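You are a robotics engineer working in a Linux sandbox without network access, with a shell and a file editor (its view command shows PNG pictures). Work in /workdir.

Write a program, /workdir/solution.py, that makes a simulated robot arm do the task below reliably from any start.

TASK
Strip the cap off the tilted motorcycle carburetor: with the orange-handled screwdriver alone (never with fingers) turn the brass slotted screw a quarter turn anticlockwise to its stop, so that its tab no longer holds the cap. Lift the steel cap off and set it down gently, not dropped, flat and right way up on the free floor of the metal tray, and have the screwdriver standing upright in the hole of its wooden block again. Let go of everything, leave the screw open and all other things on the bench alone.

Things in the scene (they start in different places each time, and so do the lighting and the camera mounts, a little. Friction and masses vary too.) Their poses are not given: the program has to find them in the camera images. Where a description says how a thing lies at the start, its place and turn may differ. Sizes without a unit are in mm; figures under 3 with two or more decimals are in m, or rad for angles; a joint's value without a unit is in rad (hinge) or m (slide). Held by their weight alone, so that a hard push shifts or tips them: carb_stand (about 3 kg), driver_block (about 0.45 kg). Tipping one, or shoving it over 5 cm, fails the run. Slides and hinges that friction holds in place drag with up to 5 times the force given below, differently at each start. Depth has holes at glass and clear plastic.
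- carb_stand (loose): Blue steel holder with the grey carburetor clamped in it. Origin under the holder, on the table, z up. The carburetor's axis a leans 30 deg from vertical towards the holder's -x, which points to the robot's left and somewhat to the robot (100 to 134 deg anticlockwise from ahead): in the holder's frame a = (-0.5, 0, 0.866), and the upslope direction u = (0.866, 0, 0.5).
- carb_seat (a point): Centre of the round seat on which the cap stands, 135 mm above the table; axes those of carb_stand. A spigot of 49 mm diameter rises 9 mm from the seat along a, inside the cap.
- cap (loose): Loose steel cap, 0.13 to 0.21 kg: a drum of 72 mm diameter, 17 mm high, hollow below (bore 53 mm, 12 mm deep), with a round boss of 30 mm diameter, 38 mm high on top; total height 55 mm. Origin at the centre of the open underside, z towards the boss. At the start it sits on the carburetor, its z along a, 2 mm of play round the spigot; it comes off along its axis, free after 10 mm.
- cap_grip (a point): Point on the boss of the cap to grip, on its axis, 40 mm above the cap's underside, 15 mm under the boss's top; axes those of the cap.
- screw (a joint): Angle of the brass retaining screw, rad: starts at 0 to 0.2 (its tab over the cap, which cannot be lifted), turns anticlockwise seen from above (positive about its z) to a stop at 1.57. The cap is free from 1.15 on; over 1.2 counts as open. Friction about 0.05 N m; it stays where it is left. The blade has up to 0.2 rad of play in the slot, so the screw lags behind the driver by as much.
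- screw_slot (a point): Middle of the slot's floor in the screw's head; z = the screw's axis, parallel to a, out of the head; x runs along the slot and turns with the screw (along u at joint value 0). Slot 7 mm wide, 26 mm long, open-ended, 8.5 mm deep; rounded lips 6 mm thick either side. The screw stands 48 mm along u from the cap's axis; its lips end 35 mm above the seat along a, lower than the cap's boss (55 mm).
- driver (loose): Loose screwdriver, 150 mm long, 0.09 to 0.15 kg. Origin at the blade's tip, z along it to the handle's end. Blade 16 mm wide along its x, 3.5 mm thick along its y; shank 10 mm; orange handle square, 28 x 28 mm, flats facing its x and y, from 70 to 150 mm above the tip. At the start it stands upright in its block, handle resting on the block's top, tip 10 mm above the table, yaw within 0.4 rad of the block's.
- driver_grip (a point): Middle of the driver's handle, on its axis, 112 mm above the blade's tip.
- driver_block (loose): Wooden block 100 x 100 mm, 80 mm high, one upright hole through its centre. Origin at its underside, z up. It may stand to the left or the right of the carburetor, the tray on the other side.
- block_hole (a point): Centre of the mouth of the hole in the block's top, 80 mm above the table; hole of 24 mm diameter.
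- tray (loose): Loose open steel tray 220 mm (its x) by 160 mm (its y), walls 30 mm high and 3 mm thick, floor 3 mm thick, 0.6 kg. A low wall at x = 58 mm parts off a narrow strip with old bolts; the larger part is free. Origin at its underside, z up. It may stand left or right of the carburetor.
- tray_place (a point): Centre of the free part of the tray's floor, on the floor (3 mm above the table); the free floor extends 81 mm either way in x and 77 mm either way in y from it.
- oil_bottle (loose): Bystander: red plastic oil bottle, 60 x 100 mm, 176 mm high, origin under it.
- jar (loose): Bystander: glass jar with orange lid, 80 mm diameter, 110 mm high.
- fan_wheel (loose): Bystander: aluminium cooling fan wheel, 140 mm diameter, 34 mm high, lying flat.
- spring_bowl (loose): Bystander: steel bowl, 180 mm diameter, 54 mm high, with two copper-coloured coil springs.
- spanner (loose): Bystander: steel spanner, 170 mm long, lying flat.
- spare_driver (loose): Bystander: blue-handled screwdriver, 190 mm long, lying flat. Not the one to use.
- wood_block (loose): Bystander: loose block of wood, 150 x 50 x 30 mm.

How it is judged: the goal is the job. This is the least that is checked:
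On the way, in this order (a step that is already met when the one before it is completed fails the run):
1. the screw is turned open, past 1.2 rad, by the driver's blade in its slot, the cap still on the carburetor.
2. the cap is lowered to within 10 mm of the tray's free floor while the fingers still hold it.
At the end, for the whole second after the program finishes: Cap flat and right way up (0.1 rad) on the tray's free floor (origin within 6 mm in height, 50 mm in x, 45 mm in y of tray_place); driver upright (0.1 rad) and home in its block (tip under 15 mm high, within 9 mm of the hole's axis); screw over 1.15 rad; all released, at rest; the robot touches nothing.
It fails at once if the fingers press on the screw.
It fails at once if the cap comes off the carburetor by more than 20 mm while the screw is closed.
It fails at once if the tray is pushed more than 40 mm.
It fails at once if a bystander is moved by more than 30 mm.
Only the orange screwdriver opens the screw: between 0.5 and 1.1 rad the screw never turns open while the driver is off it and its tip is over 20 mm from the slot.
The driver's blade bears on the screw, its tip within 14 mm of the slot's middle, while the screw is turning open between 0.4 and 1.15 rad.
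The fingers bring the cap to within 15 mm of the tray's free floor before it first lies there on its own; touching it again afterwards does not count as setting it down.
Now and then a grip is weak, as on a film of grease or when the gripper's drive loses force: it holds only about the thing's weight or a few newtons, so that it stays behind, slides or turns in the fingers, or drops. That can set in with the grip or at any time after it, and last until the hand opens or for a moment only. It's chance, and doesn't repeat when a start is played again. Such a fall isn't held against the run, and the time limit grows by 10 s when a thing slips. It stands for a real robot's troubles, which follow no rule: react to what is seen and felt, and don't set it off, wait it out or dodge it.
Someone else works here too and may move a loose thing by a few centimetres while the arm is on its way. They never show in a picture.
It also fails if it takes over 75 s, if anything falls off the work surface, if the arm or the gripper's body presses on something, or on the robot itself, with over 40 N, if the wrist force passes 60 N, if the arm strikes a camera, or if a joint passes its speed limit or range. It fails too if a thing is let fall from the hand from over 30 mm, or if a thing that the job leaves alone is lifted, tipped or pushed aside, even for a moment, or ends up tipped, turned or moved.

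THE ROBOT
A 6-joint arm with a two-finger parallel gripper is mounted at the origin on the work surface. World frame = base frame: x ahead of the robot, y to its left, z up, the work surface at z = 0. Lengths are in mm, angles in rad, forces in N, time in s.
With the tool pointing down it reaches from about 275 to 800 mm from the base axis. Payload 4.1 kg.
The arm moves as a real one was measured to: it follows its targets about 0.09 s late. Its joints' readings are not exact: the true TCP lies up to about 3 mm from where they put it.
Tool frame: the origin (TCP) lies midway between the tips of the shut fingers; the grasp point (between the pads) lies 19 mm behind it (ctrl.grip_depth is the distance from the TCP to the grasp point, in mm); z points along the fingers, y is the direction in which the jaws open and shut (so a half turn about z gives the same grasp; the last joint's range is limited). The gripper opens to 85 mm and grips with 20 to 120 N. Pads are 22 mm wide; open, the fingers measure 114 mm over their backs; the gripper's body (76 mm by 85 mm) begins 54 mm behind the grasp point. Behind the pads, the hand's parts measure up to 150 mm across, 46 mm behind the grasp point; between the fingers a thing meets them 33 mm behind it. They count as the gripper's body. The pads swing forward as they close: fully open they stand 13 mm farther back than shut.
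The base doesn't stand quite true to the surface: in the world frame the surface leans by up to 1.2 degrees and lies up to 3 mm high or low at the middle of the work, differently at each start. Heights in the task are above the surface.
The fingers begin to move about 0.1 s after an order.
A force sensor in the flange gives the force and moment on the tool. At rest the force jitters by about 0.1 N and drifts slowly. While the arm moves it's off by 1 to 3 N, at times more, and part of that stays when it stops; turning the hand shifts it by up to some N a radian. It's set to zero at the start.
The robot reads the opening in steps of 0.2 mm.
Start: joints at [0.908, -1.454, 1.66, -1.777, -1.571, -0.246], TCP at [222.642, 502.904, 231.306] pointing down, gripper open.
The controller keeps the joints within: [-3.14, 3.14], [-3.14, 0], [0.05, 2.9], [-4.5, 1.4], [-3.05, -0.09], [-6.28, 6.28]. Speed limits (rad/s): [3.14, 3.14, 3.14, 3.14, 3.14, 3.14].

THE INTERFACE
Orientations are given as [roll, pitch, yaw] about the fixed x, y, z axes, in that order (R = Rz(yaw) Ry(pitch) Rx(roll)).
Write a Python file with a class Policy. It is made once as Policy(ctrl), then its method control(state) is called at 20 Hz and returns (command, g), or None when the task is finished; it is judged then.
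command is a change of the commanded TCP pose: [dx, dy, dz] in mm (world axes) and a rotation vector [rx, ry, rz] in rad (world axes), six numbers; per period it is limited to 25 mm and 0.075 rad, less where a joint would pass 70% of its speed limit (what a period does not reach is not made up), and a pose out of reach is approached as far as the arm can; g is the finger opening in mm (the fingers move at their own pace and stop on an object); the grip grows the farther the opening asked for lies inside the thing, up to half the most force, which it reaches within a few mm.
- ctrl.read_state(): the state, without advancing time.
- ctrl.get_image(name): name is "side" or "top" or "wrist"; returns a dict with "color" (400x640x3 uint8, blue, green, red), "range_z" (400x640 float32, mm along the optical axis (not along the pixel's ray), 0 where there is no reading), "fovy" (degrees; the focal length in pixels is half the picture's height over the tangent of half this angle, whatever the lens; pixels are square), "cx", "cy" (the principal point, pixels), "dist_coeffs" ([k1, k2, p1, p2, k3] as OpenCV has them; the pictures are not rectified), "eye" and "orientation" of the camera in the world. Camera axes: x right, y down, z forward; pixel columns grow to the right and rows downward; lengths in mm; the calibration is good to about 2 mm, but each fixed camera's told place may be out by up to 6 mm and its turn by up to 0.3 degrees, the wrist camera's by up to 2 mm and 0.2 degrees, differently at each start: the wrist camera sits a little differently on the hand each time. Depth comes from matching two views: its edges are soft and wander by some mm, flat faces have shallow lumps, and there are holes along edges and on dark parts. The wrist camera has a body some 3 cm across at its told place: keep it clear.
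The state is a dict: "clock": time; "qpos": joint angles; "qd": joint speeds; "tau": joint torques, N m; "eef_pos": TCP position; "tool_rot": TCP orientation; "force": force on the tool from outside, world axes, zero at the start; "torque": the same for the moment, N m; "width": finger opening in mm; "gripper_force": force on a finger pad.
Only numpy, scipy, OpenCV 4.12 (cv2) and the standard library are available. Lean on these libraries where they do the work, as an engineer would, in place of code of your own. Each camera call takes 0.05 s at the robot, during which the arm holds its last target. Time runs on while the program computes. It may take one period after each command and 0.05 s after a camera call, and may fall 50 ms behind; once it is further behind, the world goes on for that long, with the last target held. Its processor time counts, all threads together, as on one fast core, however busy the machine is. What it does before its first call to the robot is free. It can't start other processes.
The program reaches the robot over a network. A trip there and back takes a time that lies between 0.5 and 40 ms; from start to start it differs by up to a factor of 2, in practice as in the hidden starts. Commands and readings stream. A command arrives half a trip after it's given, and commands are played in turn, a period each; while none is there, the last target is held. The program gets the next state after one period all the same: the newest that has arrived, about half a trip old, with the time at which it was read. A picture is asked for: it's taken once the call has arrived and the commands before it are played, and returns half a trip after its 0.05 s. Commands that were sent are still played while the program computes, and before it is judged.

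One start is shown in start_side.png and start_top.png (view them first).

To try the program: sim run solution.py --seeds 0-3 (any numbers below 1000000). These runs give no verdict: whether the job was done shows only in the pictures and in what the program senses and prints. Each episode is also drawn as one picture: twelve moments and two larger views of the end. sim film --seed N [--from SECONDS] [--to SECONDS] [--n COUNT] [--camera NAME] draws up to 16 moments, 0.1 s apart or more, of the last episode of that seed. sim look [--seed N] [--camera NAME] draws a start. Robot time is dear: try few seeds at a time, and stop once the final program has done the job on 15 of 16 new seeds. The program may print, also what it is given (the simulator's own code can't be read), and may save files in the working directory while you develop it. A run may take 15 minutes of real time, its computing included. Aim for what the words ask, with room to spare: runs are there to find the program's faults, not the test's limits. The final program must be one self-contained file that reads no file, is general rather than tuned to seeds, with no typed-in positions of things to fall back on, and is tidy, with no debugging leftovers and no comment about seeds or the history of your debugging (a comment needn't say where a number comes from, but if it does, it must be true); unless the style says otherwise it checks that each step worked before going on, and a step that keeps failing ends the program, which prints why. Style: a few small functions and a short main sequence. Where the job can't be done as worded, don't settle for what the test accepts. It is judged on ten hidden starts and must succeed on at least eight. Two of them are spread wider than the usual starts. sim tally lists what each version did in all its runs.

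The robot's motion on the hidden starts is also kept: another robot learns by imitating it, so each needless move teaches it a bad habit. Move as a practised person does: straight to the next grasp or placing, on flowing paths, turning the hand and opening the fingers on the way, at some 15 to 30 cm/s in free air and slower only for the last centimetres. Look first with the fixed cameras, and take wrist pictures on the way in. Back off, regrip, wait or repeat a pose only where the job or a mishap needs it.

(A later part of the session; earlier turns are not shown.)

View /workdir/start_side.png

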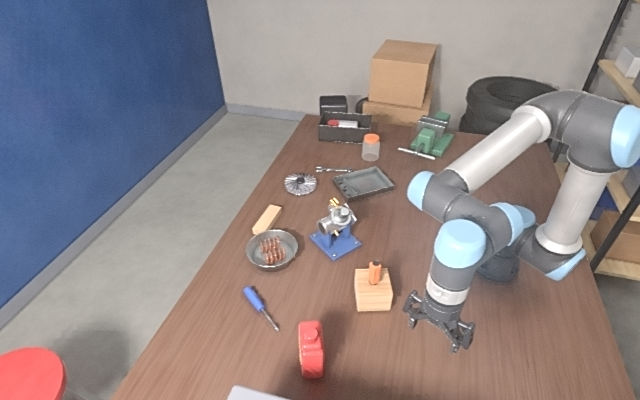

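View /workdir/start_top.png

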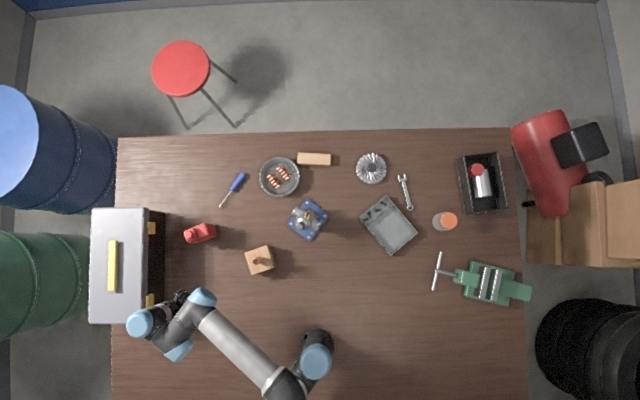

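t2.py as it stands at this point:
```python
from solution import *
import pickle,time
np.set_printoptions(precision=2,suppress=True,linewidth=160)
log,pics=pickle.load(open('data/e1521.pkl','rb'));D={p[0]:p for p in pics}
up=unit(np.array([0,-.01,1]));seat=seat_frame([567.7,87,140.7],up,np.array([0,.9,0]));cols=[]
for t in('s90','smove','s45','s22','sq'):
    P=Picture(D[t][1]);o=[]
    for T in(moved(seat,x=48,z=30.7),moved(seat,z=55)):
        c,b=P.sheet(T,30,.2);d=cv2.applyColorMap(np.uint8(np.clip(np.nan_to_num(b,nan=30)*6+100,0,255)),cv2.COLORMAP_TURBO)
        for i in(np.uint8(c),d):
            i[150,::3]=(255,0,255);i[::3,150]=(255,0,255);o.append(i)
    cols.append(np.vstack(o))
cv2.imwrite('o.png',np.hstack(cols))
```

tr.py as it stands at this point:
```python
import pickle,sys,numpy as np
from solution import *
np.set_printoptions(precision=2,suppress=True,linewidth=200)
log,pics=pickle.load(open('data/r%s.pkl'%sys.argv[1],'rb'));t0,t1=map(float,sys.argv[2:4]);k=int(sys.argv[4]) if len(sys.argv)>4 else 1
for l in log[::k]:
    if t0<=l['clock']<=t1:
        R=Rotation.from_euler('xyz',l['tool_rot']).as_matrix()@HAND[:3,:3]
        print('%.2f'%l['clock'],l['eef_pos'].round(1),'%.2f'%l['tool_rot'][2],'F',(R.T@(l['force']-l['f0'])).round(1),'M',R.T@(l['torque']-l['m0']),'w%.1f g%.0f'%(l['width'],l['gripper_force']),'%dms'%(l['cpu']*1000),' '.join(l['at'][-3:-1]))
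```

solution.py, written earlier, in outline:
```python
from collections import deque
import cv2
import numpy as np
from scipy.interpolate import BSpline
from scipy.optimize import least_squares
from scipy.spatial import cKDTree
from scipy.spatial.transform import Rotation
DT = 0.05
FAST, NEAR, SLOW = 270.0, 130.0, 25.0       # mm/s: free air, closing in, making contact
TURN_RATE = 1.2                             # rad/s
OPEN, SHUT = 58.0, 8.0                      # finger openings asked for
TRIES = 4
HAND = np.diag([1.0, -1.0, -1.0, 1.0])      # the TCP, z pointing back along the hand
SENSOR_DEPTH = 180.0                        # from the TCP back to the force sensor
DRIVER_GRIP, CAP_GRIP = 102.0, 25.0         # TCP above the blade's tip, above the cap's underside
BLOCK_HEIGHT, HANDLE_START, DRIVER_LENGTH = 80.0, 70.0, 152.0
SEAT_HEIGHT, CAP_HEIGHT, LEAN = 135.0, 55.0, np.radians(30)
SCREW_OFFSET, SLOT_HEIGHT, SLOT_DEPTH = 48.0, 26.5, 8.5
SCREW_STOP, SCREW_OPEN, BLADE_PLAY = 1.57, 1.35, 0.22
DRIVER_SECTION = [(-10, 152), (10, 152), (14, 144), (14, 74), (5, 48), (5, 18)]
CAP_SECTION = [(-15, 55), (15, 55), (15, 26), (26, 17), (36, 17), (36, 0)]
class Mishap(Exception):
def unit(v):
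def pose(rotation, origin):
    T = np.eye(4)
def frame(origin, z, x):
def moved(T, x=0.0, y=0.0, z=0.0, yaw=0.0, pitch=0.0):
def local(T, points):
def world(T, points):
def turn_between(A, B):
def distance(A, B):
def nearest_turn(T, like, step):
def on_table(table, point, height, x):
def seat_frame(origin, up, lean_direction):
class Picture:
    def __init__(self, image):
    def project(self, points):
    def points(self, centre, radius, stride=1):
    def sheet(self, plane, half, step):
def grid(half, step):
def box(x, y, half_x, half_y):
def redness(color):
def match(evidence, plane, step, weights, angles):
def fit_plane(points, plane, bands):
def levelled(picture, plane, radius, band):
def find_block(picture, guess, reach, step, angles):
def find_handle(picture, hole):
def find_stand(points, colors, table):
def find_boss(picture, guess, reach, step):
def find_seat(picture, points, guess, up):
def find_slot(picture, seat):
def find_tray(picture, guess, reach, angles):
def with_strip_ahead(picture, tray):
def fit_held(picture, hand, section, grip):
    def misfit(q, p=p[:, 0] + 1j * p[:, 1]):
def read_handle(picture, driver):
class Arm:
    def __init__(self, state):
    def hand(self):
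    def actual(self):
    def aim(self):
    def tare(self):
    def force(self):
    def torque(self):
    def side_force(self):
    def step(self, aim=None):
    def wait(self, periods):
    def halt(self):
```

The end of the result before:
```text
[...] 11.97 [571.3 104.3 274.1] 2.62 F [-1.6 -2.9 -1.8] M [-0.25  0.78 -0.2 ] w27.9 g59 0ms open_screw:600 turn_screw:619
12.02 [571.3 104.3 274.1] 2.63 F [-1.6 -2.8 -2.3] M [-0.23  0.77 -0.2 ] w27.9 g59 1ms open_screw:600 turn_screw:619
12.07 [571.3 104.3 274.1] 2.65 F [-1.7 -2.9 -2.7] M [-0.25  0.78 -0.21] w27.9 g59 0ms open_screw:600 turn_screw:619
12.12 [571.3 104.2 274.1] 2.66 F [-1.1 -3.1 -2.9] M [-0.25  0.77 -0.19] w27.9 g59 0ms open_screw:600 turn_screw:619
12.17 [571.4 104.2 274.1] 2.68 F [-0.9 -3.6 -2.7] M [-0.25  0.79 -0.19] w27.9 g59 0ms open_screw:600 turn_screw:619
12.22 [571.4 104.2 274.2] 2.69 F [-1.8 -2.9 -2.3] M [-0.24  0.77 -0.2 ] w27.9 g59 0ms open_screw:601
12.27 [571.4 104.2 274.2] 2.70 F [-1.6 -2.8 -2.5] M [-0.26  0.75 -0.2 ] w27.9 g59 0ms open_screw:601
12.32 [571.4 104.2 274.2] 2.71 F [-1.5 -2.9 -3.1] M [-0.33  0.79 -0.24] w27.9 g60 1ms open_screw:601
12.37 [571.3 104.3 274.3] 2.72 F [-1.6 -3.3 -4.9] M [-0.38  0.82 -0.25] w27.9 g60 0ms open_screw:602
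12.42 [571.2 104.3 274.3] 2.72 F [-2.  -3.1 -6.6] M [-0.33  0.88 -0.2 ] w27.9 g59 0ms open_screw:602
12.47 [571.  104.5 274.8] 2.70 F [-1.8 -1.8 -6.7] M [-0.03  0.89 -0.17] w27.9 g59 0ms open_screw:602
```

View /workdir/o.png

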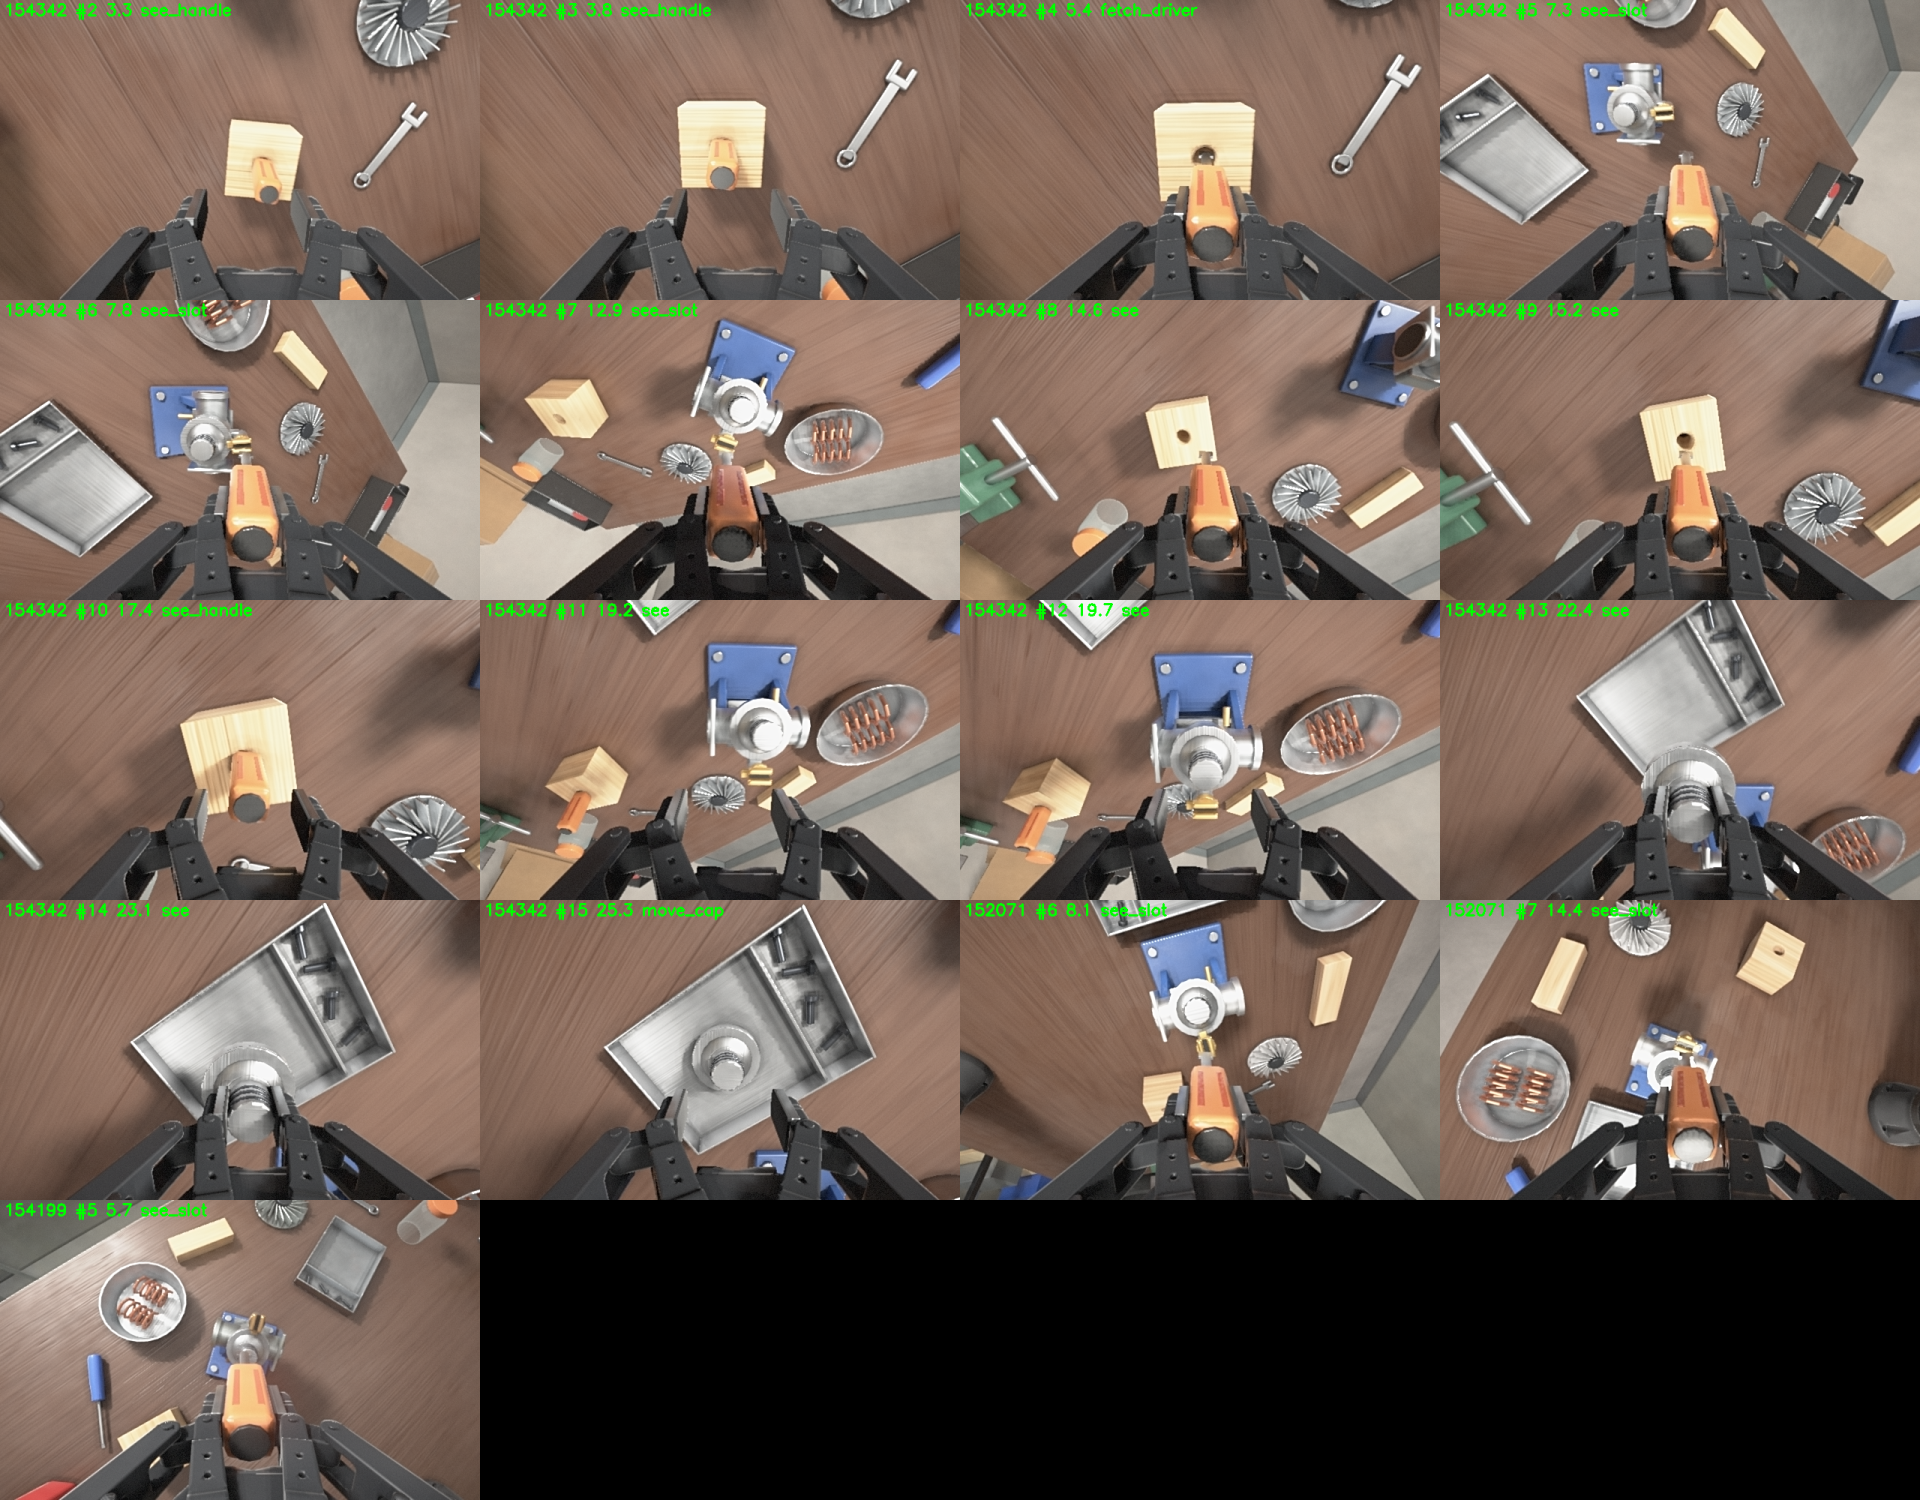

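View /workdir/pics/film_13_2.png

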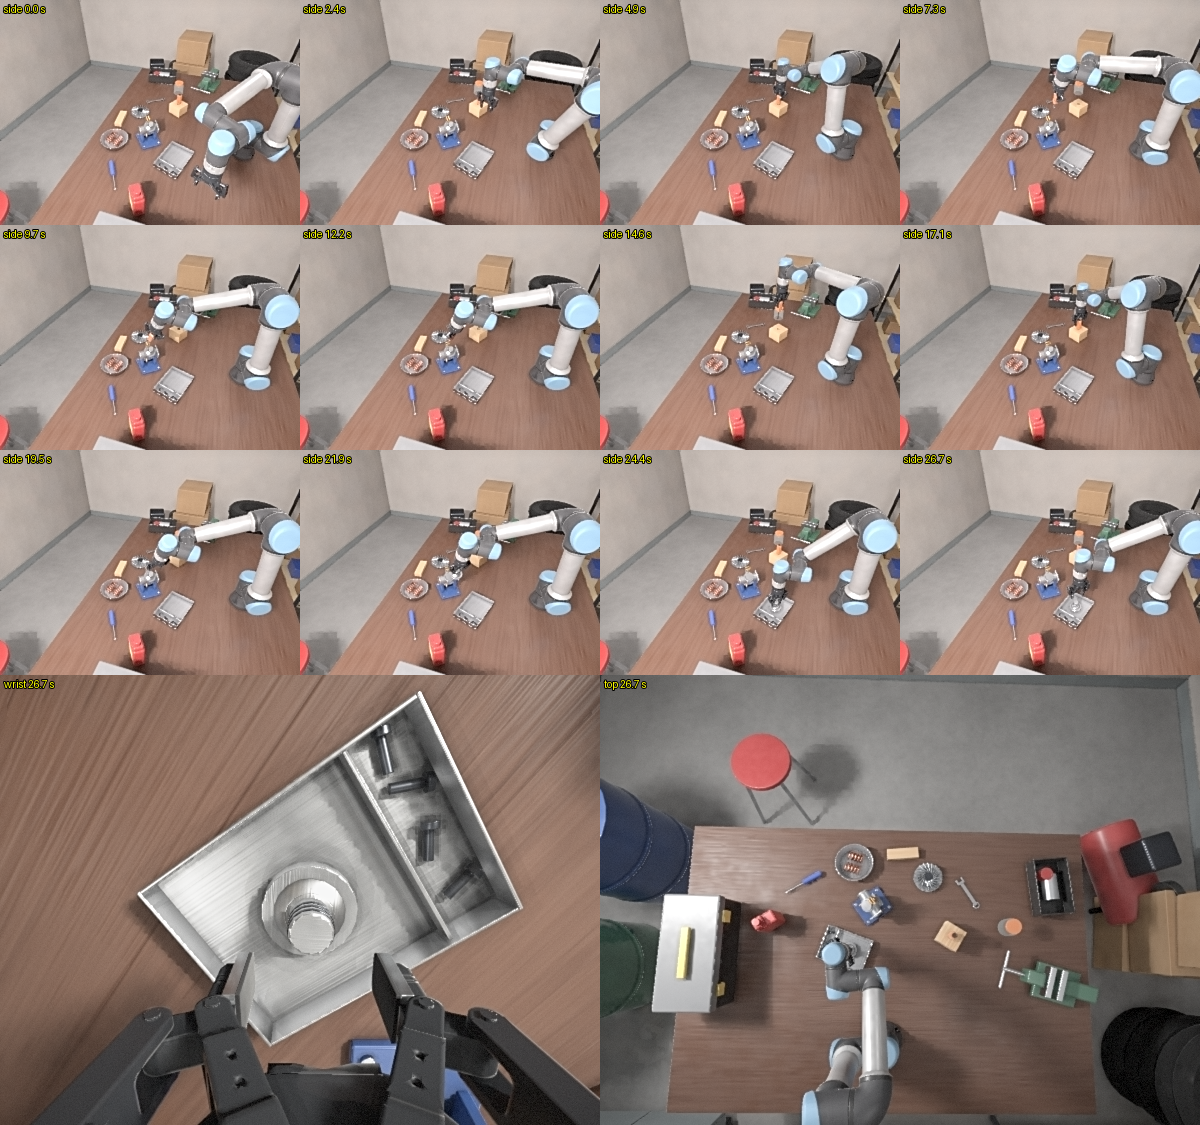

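```bash
cd /workdir; cat > t2.py <<'E'
from solution import *
import pickle,time
np.set_printoptions(precision=2,suppress=True,linewidth=160)
L=lambda k:pickle.load(open('data/r%s.pkl'%k,'rb'))
rows=[];r2=[];r3=[]
for k,i in[(154342,4),(154342,6),(154342,7),(152071,4),(152071,5),(152071,6),(154199,4),(154199,5)]:
    log,pics=L(k);p=pics[i];P=Picture(p['im']);hand=P.camera@p['hand_from_camera']
    held=fit_held(P,hand,DRIVER_SECTION,DRIVER_GRIP);print(k,i,held[:3,3],held[0,2].round(3),read_handle(P,hand@held))
    rows.append(cv2.resize(P.color[170:330,290:370],None,fx=3,fy=3,interpolation=cv2.INTER_CUBIC))
    c,b=P.sheet(moved(hand@held,z=10,pitch=np.pi/2),24,.2);r2.append(np.uint8(c)[:240,:240]);r3.append(cv2.applyColorMap(np.uint8(np.clip(np.nan_to_num(b,nan=-100)*3+100,0,255)),cv2.COLORMAP_TURBO)[:240,:240])
log,pics=L(154342)
x=[cv2.resize(pics[i]['im']['color'][y:y+120,x:x+120],None,fx=4,fy=4,interpolation=cv2.INTER_CUBIC) for i,x,y in[(2,290,180),(11,80,220),(12,60,230),(7,270,120)]]
cv2.imwrite('o.png',np.vstack([np.hstack(rows),np.hstack(r2),np.hstack(r3),np.hstack(x)]))
for k in(154342,152071):
    log,pics=L(k);print([p['screw_angle'] for p in pics]);T=[l for l in log if any('turn_screw' in a for a in l['at'])];R0=Rotation.from_euler('xyz',T[0]['tool_rot']);a=-R0.as_matrix()[:,2]
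    print([(round((Rotation.from_euler('xyz',l['tool_rot'])*R0.inv()).as_rotvec()@a,2).item(),round((l['torque']-l['m0'])@a,2).item()) for l in T[::2]])
E
python3 t2.py; python3 tr.py 154342 15.3 17.5 2; python3 tr.py 154342 19.9 25.3 2
```

View /workdir/o.png

```text
154342 4 [  -2.75    0.   -102.54] 0.01 (np.float64(0.0), np.True_)
154342 6 [  -2.52    0.   -102.59] 0.008 (np.float64(-1.25), np.True_)
154342 7 [  -2.27    0.   -102.57] 0.007 (np.float64(-1.25), np.False_)
152071 4 [  -3.47    0.   -102.51] 0.009 (np.float64(0.0), np.True_)
152071 5 [  -3.33    0.   -102.53] 0.008 (np.float64(-2.875), np.False_)
152071 6 [  -3.15    0.   -102.66] 0.007 (np.float64(3.0), np.False_)
154199 4 [  -1.8     0.   -102.09] 0.01 (np.float64(0.0), np.False_)
154199 5 [  -1.91    0.   -101.95] 0.012 (np.float64(0.75), np.True_)
[None, None, None, None, None, None, np.float64(0.08999999999999984), np.float64(0.08999999999999997), np.float64(1.5900000000000005), np.float64(1.5900000000000005), np.float64(1.5900000000000005), np.float64(1.5900000000000005), np.float64(1.5900000000000005), np.float64(1.5900000000000005), np.float64(1.5900000000000005), np.float64(1.5900000000000005)]
[(0.0, -0.01), (0.0, -0.01), (0.02, 0.0), (0.07, -0.03), (0.15, -0.02), (0.23, -0.04), (0.32, -0.03), (0.41, -0.21), (0.5, -0.22), (0.59, -0.21), (0.68, -0.23), (0.76, -0.23), (0.85, -0.21), (0.94, -0.22), (1.03, -0.21), (1.12, -0.22), (1.21, -0.2), (1.3, -0.21), (1.38, -0.19), (1.47, -0.21), (1.53, -0.18), (1.57, -0.22), (1.6, -0.19), (1.63, -0.19), (1.65, -0.19), (1.68, -0.19), (1.7, -0.2), (1.73, -0.19), (1.75, -0.2), (1.78, -0.2), (1.8, -0.22), (1.83, -0.19), (1.85, -0.21), (1.88, -0.19)]
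[None, None, None, None, None, None, np.float64(0.0), np.float64(0.0)]
[(0.0, -0.01), (0.0, 0.0), (0.02, 0.0), (0.07, -0.02), (0.15, -0.01), (0.23, -0.02), (0.32, -0.05), (0.41, -0.18), (0.5, -0.28), (0.59, -0.28), (0.68, -0.3), (0.76, -0.28), (0.85, -0.28), (0.94, -0.28), (1.03, -0.29), (1.12, -0.31), (1.21, -0.29), (1.3, -0.3), (1.39, -0.3), (1.47, -0.31), (1.56, -0.29), (1.62, -0.29), (1.66, -0.29), (1.69, -0.29), (1.72, -0.29), (1.74, -0.3), (1.76, -0.29), (1.79, -0.27), (1.81, -0.3), (1.84, -0.3), (1.86, -0.29), (1.89, -0.27), (1.91, -0.28), (1.93, -0.28), (1.96, -0.29)]
15.42 [ 463.1 -289.5  218.5] 2.43 F [-0.7  0.2  2.9] M [-0.  0. -0.] w27.9 g57 0ms stow_driver:636 press:434
15.52 [ 463.5 -289.2  210.9] 2.43 F [0.2 0.8 1.4] M [-0.01  0.   -0.01] w27.9 g57 0ms stow_driver:636 press:434
15.62 [ 463.8 -288.8  202.7] 2.43 F [-0.5  0.7  1. ] M [ 0.01 -0.01 -0.01] w27.9 g57 0ms stow_driver:636 press:434
15.72 [ 464.3 -288.5  195.8] 2.43 F [-0.7  0.9  1. ] M [ 0.01 -0.   -0.01] w27.9 g57 0ms stow_driver:636 press:434
15.82 [ 464.8 -288.1  188.7] 2.43 F [0.8 0.2 1.1] M [0.01 0.02 0.02] w27.9 g57 0ms stow_driver:637 press:434
15.92 [ 465.2 -287.8  181.3] 2.43 F [0.7 0.  1.6] M [-0.01  0.   -0.01] w27.9 g57 0ms stow_driver:637 press:434
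16.02 [ 465.7 -287.5  172.9] 2.43 F [-0.8  1.2  2.1] M [-0.01 -0.   -0.01] w27.9 g57 0ms stow_driver:637 press:434
16.12 [ 466.  -287.3  162.7] 2.43 F [0.  1.1 1.3] M [ 0.12  0.02 -0.01] w27.9 g57 0ms stow_driver:637 press:434
16.22 [ 466.1 -287.1  151. ] 2.43 F [-1.1  1.9  1.6] M [ 0.21  0.03 -0.03] w27.9 g57 0ms stow_driver:637 press:434
16.32 [ 466.2 -286.9  138.6] 2.43 F [-0.2  1.1  1.4] M [ 0.27  0.06 -0.01] w27.9 g57 0ms stow_driver:639 press:434
16.42 [ 466.2 -286.7  127. ] 2.43 F [-0.8  1.1  0.8] M [ 0.34  0.06 -0.01] w27.9 g57 0ms stow_driver:639 press:434
16.52 [ 466.2 -286.6  118.5] 2.43 F [-1.   2.   0.8] M [ 0.37  0.04 -0.  ] w27.9 g57 0ms stow_driver:639 press:434
16.62 [ 466.3 -286.6  113.3] 2.43 F [0.4 1.9 0.5] M [ 0.4   0.08 -0.01] w27.9 g57 0ms stow_driver:639 press:434
16.72 [ 466.3 -286.5  111.1] 2.43 F [-0.7  1.9  0.9] M [ 0.4   0.06 -0.01] w27.9 g57 1ms stow_driver:640
16.82 [ 466.3 -286.5  110.1] 2.43 F [-0.6  2.5  0.9] M [ 0.41  0.06 -0.01] w27.9 g57 0ms stow_driver:640
16.92 [ 466.4 -286.4  109.9] 2.43 F [-0.6  1.2  2.3] M [-0.03 -0.01 -0.02] w36.2 g0 0ms stow_driver:640
17.02 [ 466.4 -286.4  109.9] 2.43 F [-0.5  1.1  2.3] M [-0.   -0.01 -0.01] w51.2 g0 0ms stow_driver:641
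17.12 [ 466.4 -286.4  111.3] 2.43 F [0.  0.4 1.4] M [-0.   -0.01 -0.02] w58.0 g0 0ms stow_driver:641
17.22 [ 466.3 -286.5  117.7] 2.43 F [0.2 0.5 1. ] M [-0.01 -0.   -0.01] w58.0 g0 0ms stow_driver:641
17.32 [ 466.3 -286.7  129.7] 2.43 F [ 0.2 -0.   1.8] M [0.   0.01 0.01] w58.0 g0 0ms stow_driver:641
17.50 [ 466.6 -287.5  155.6] 2.43 F [-1.1  0.6  3. ] M [-0.01  0.01 -0.02] w58.0 g0 0ms move_cap:656 close_in:553
19.97 [565.3 120.8 203.4] 2.21 F [ 1.3 -0.7 -0. ] M [ 0.    0.03 -0.01] w58.0 g0 0ms move_cap:658
20.07 [568.6 117.4 194.6] 2.21 F [0.1 0.2 0.2] M [-0.01  0.01 -0.01] w58.0 g0 0ms move_cap:658
20.17 [571.8 114.1 186.3] 2.21 F [0.5 0.2 0. ] M [0.01 0.02 0.01] w58.0 g0 0ms move_cap:658
20.27 [574.7 111.  178.9] 2.21 F [ 1.1 -0.5 -0.1] M [-0.01  0.03 -0.02] w58.0 g0 1ms move_cap:658
20.37 [577.5 107.9 171.5] 2.21 F [ 0.8  0.2 -0.4] M [-0.01  0.   -0.01] w58.0 g0 0ms move_cap:658
20.47 [579.9 105.  164.8] 2.22 F [ 0.4 -0.6  0. ] M [ 0.    0.02 -0.01] w58.0 g0 0ms move_cap:661
20.57 [581.5 103.  160.2] 2.22 F [ 0.8 -0.1 -1. ] M [-0.01  0.01 -0.  ] w56.6 g0 0ms move_cap:661
20.67 [582.3 102.  158.1] 2.22 F [ 0.3 -0.5 -0.4] M [ 0.    0.01 -0.02] w42.3 g0 0ms move_cap:661
20.77 [582.4 101.6 158.3] 2.22 F [-2.7 -0.9  5.6] M [0.34 0.68 0.  ] w28.4 g60 0ms move_cap:661
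20.87 [582.5 101.7 158.3] 2.22 F [-1.5  3.1  5.4] M [1.16 0.49 0.02] w28.4 g60 0ms move_cap:663 press:434
20.97 [582.5 101.8 158.4] 2.22 F [-1.8  2.3  2.8] M [0.85 0.57 0.03] w28.4 g59 0ms move_cap:663 press:434
21.07 [582.  102.1 158.7] 2.22 F [ 0.5  1.8 -2.1] M [ 0.69  0.19 -0.  ] w28.4 g59 0ms move_cap:663 press:434
21.17 [581.1 103.1 160.8] 2.22 F [-0.2  2.1 -2. ] M [ 0.59  0.19 -0.01] w28.4 g59 0ms move_cap:665
21.27 [579.9 104.7 164.3] 2.22 F [ 0.5  1.3 -2.3] M [ 0.44  0.11 -0.01] w28.4 g59 0ms move_cap:665
21.37 [577.9 107.3 169.7] 2.22 F [ 1.5 -0.3 -2.3] M [ 0.01 -0.23 -0.02] w28.4 g59 0ms move_cap:665
21.47 [575.3 110.6 177.2] 2.22 F [ 1.2  0.3 -1.8] M [ 0.   -0.24 -0.01] w28.4 g59 1ms move_cap:678 close_in:553
21.57 [571.3 115.3 187.6] 2.22 F [ 1.4  0.3 -3.1] M [-0.03 -0.26 -0.02] w28.4 g59 0ms move_cap:678 close_in:553
21.67 [564.7 121.9 201.8] 2.22 F [ 1.2 -0.3 -1.1] M [-0.06 -0.17 -0.02] w28.4 g59 0ms move_cap:678 close_in:553
21.77 [553.5 130.3 217.3] 2.22 F [ 0.2 -0.5 -1.9] M [-0.07 -0.05 -0.02] w28.4 g59 0ms move_cap:678 close_in:553
21.87 [536.6 139.6 229.7] 2.22 F [-1.3 -0.7 -1. ] M [-0.08  0.09 -0.01] w28.4 g59 0ms move_cap:678 close_in:553
21.97 [515.4 148.  234.2] 2.22 F [-0.2  0.4 -0.2] M [-0.05  0.14 -0.  ] w28.4 g59 0ms move_cap:678 close_in:553
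22.07 [492.5 154.7 231. ] 2.22 F [-1.1 -0.9 -0.5] M [ 0.    0.21 -0.02] w28.4 g59 1ms move_cap:678 close_in:553
22.17 [469.9 159.9 222.4] 2.22 F [ 0.3  0.  -0.5] M [-0.01  0.31 -0.02] w28.4 g59 0ms move_cap:678 close_in:553
22.27 [448.3 164.  210.6] 2.22 F [-0.1  0.  -1. ] M [ 0.01  0.42 -0.  ] w28.4 g59 0ms move_cap:678 close_in:553
22.37 [428.2 167.7 196.3] 2.22 F [-0.9 -0.6 -1.1] M [ 0.03  0.51 -0.02] w28.4 g59 39ms move_cap:678 close_in:554
22.55 [408.4 171.1 175.5] 2.22 F [-1.2 -1.6  0.2] M [-0.17  0.81 -0.01] w28.4 g59 0ms move_cap:678 close_in:556
22.65 [400.5 172.6 162.2] 2.22 F [ 0.7  0.5 -1.2] M [0.06 0.72 0.  ] w28.4 g59 0ms move_cap:678 close_in:556
22.75 [395.6 173.1 147.3] 2.22 F [-0.1  0.7 -1.6] M [ 0.06  0.77 -0.01] w28.4 g59 0ms move_cap:678 close_in:556
22.85 [394.2 173.  135.2] 2.22 F [ 0.3 -0.  -2.2] M [-0.    0.84 -0.01] w28.4 g59 0ms move_cap:678 close_in:556
22.95 [393.5 172.9 123.1] 2.22 F [ 0.1 -0.5 -2.2] M [-0.    0.81 -0.  ] w28.4 g59 0ms move_cap:678 close_in:556
23.05 [392.8 172.7 110.7] 2.22 F [ 0.5  0.8 -1.9] M [-0.03  0.8  -0.01] w28.4 g59 32ms move_cap:678 close_in:558
23.23 [392.1 172.5  96. ] 2.22 F [-0.  -0.8  0.1] M [-0.05  0.82 -0.  ] w28.4 g59 0ms move_cap:679
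23.33 [392.1 172.5  87.7] 2.22 F [ 0.1 -0.6 -1.1] M [-0.   0.8 -0. ] w28.4 g59 0ms move_cap:679
23.43 [392.  173.1  77.3] 2.22 F [-0.5 -0.1 -1.7] M [-0.01  0.79 -0.02] w28.4 g59 0ms move_cap:679
23.53 [392.4 174.2  66.7] 2.22 F [-0.3 -0.7 -1.2] M [-0.    0.81  0.  ] w28.4 g59 0ms move_cap:680 press:434
23.63 [392.9 175.6  54.7] 2.22 F [ 0.2 -0.1 -1.8] M [0.01 0.8  0.  ] w28.4 g59 0ms move_cap:680 press:434
23.73 [393.2 176.8  44.4] 2.22 F [-0.1 -0.1 -0.2] M [ 0.01  0.01 -0.01] w28.4 g59 0ms move_cap:682 press:434
23.83 [393.4 177.5  37.6] 2.22 F [-0.1  0.1  0.3] M [ 0.01  0.   -0.02] w28.4 g59 0ms move_cap:682 press:434
23.93 [393.5 177.8  34.5] 2.22 F [0.4 0.2 0.1] M [ 0.01  0.01 -0.  ] w28.4 g59 0ms move_cap:682 press:434
24.03 [393.6 177.8  33. ] 2.22 F [ 0.7 -0.2  0. ] M [ 0.02  0.01 -0.  ] w28.4 g59 0ms move_cap:682 press:434
24.13 [393.7 177.8  31.8] 2.22 F [ 0.3 -0.3  0.6] M [ 0.02  0.02 -0.02] w28.4 g59 0ms move_cap:682 press:434
24.23 [393.9 177.8  30.9] 2.22 F [ 1.4  1.9 16.6] M [ 0.9  -0.45 -0.02] w28.4 g61 0ms move_cap:683
24.33 [394.6 177.9  30.9] 2.22 F [ 0.8  1.4 16.5] M [ 0.69 -0.33 -0.01] w28.4 g61 0ms move_cap:683
24.43 [394.  177.9  30.9] 2.22 F [0.1 0.3 1.9] M [ 0.03  0.02 -0.02] w36.7 g0 0ms move_cap:683
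24.53 [394.  177.8  30.9] 2.22 F [0.1 0.2 1.9] M [ 0.05  0.   -0.02] w51.7 g0 0ms move_cap:684
24.63 [393.8 177.8  32. ] 2.22 F [0.  0.3 1.3] M [ 0.02  0.03 -0.01] w58.0 g0 0ms move_cap:684
24.73 [393.7 177.7  36.7] 2.22 F [-0.1  0.9  0.2] M [ 0.02  0.01 -0.02] w58.0 g0 0ms move_cap:684
24.83 [393.6 177.6  45.7] 2.22 F [ 0.7 -0.   0.8] M [0.03 0.01 0.01] w58.0 g0 0ms move_cap:684
24.93 [393.6 177.6  58. ] 2.22 F [0.7 0.2 0.9] M [ 0.02  0.   -0.02] w58.0 g0 0ms move_cap:684
25.03 [393.5 177.4  70.7] 2.22 F [0.8 0.1 0.3] M [0.04 0.   0.  ] w58.0 g0 1ms move_cap:684
25.13 [393.4 177.3  83.3] 2.22 F [-0.  -0.1  1.5] M [ 0.02 -0.   -0.03] w58.0 g0 0ms move_cap:684
25.23 [393.4 177.2  93.3] 2.22 F [ 0.1 -0.2  1.7] M [ 0.03 -0.   -0.01] w58.0 g0 0ms move_cap:684
```

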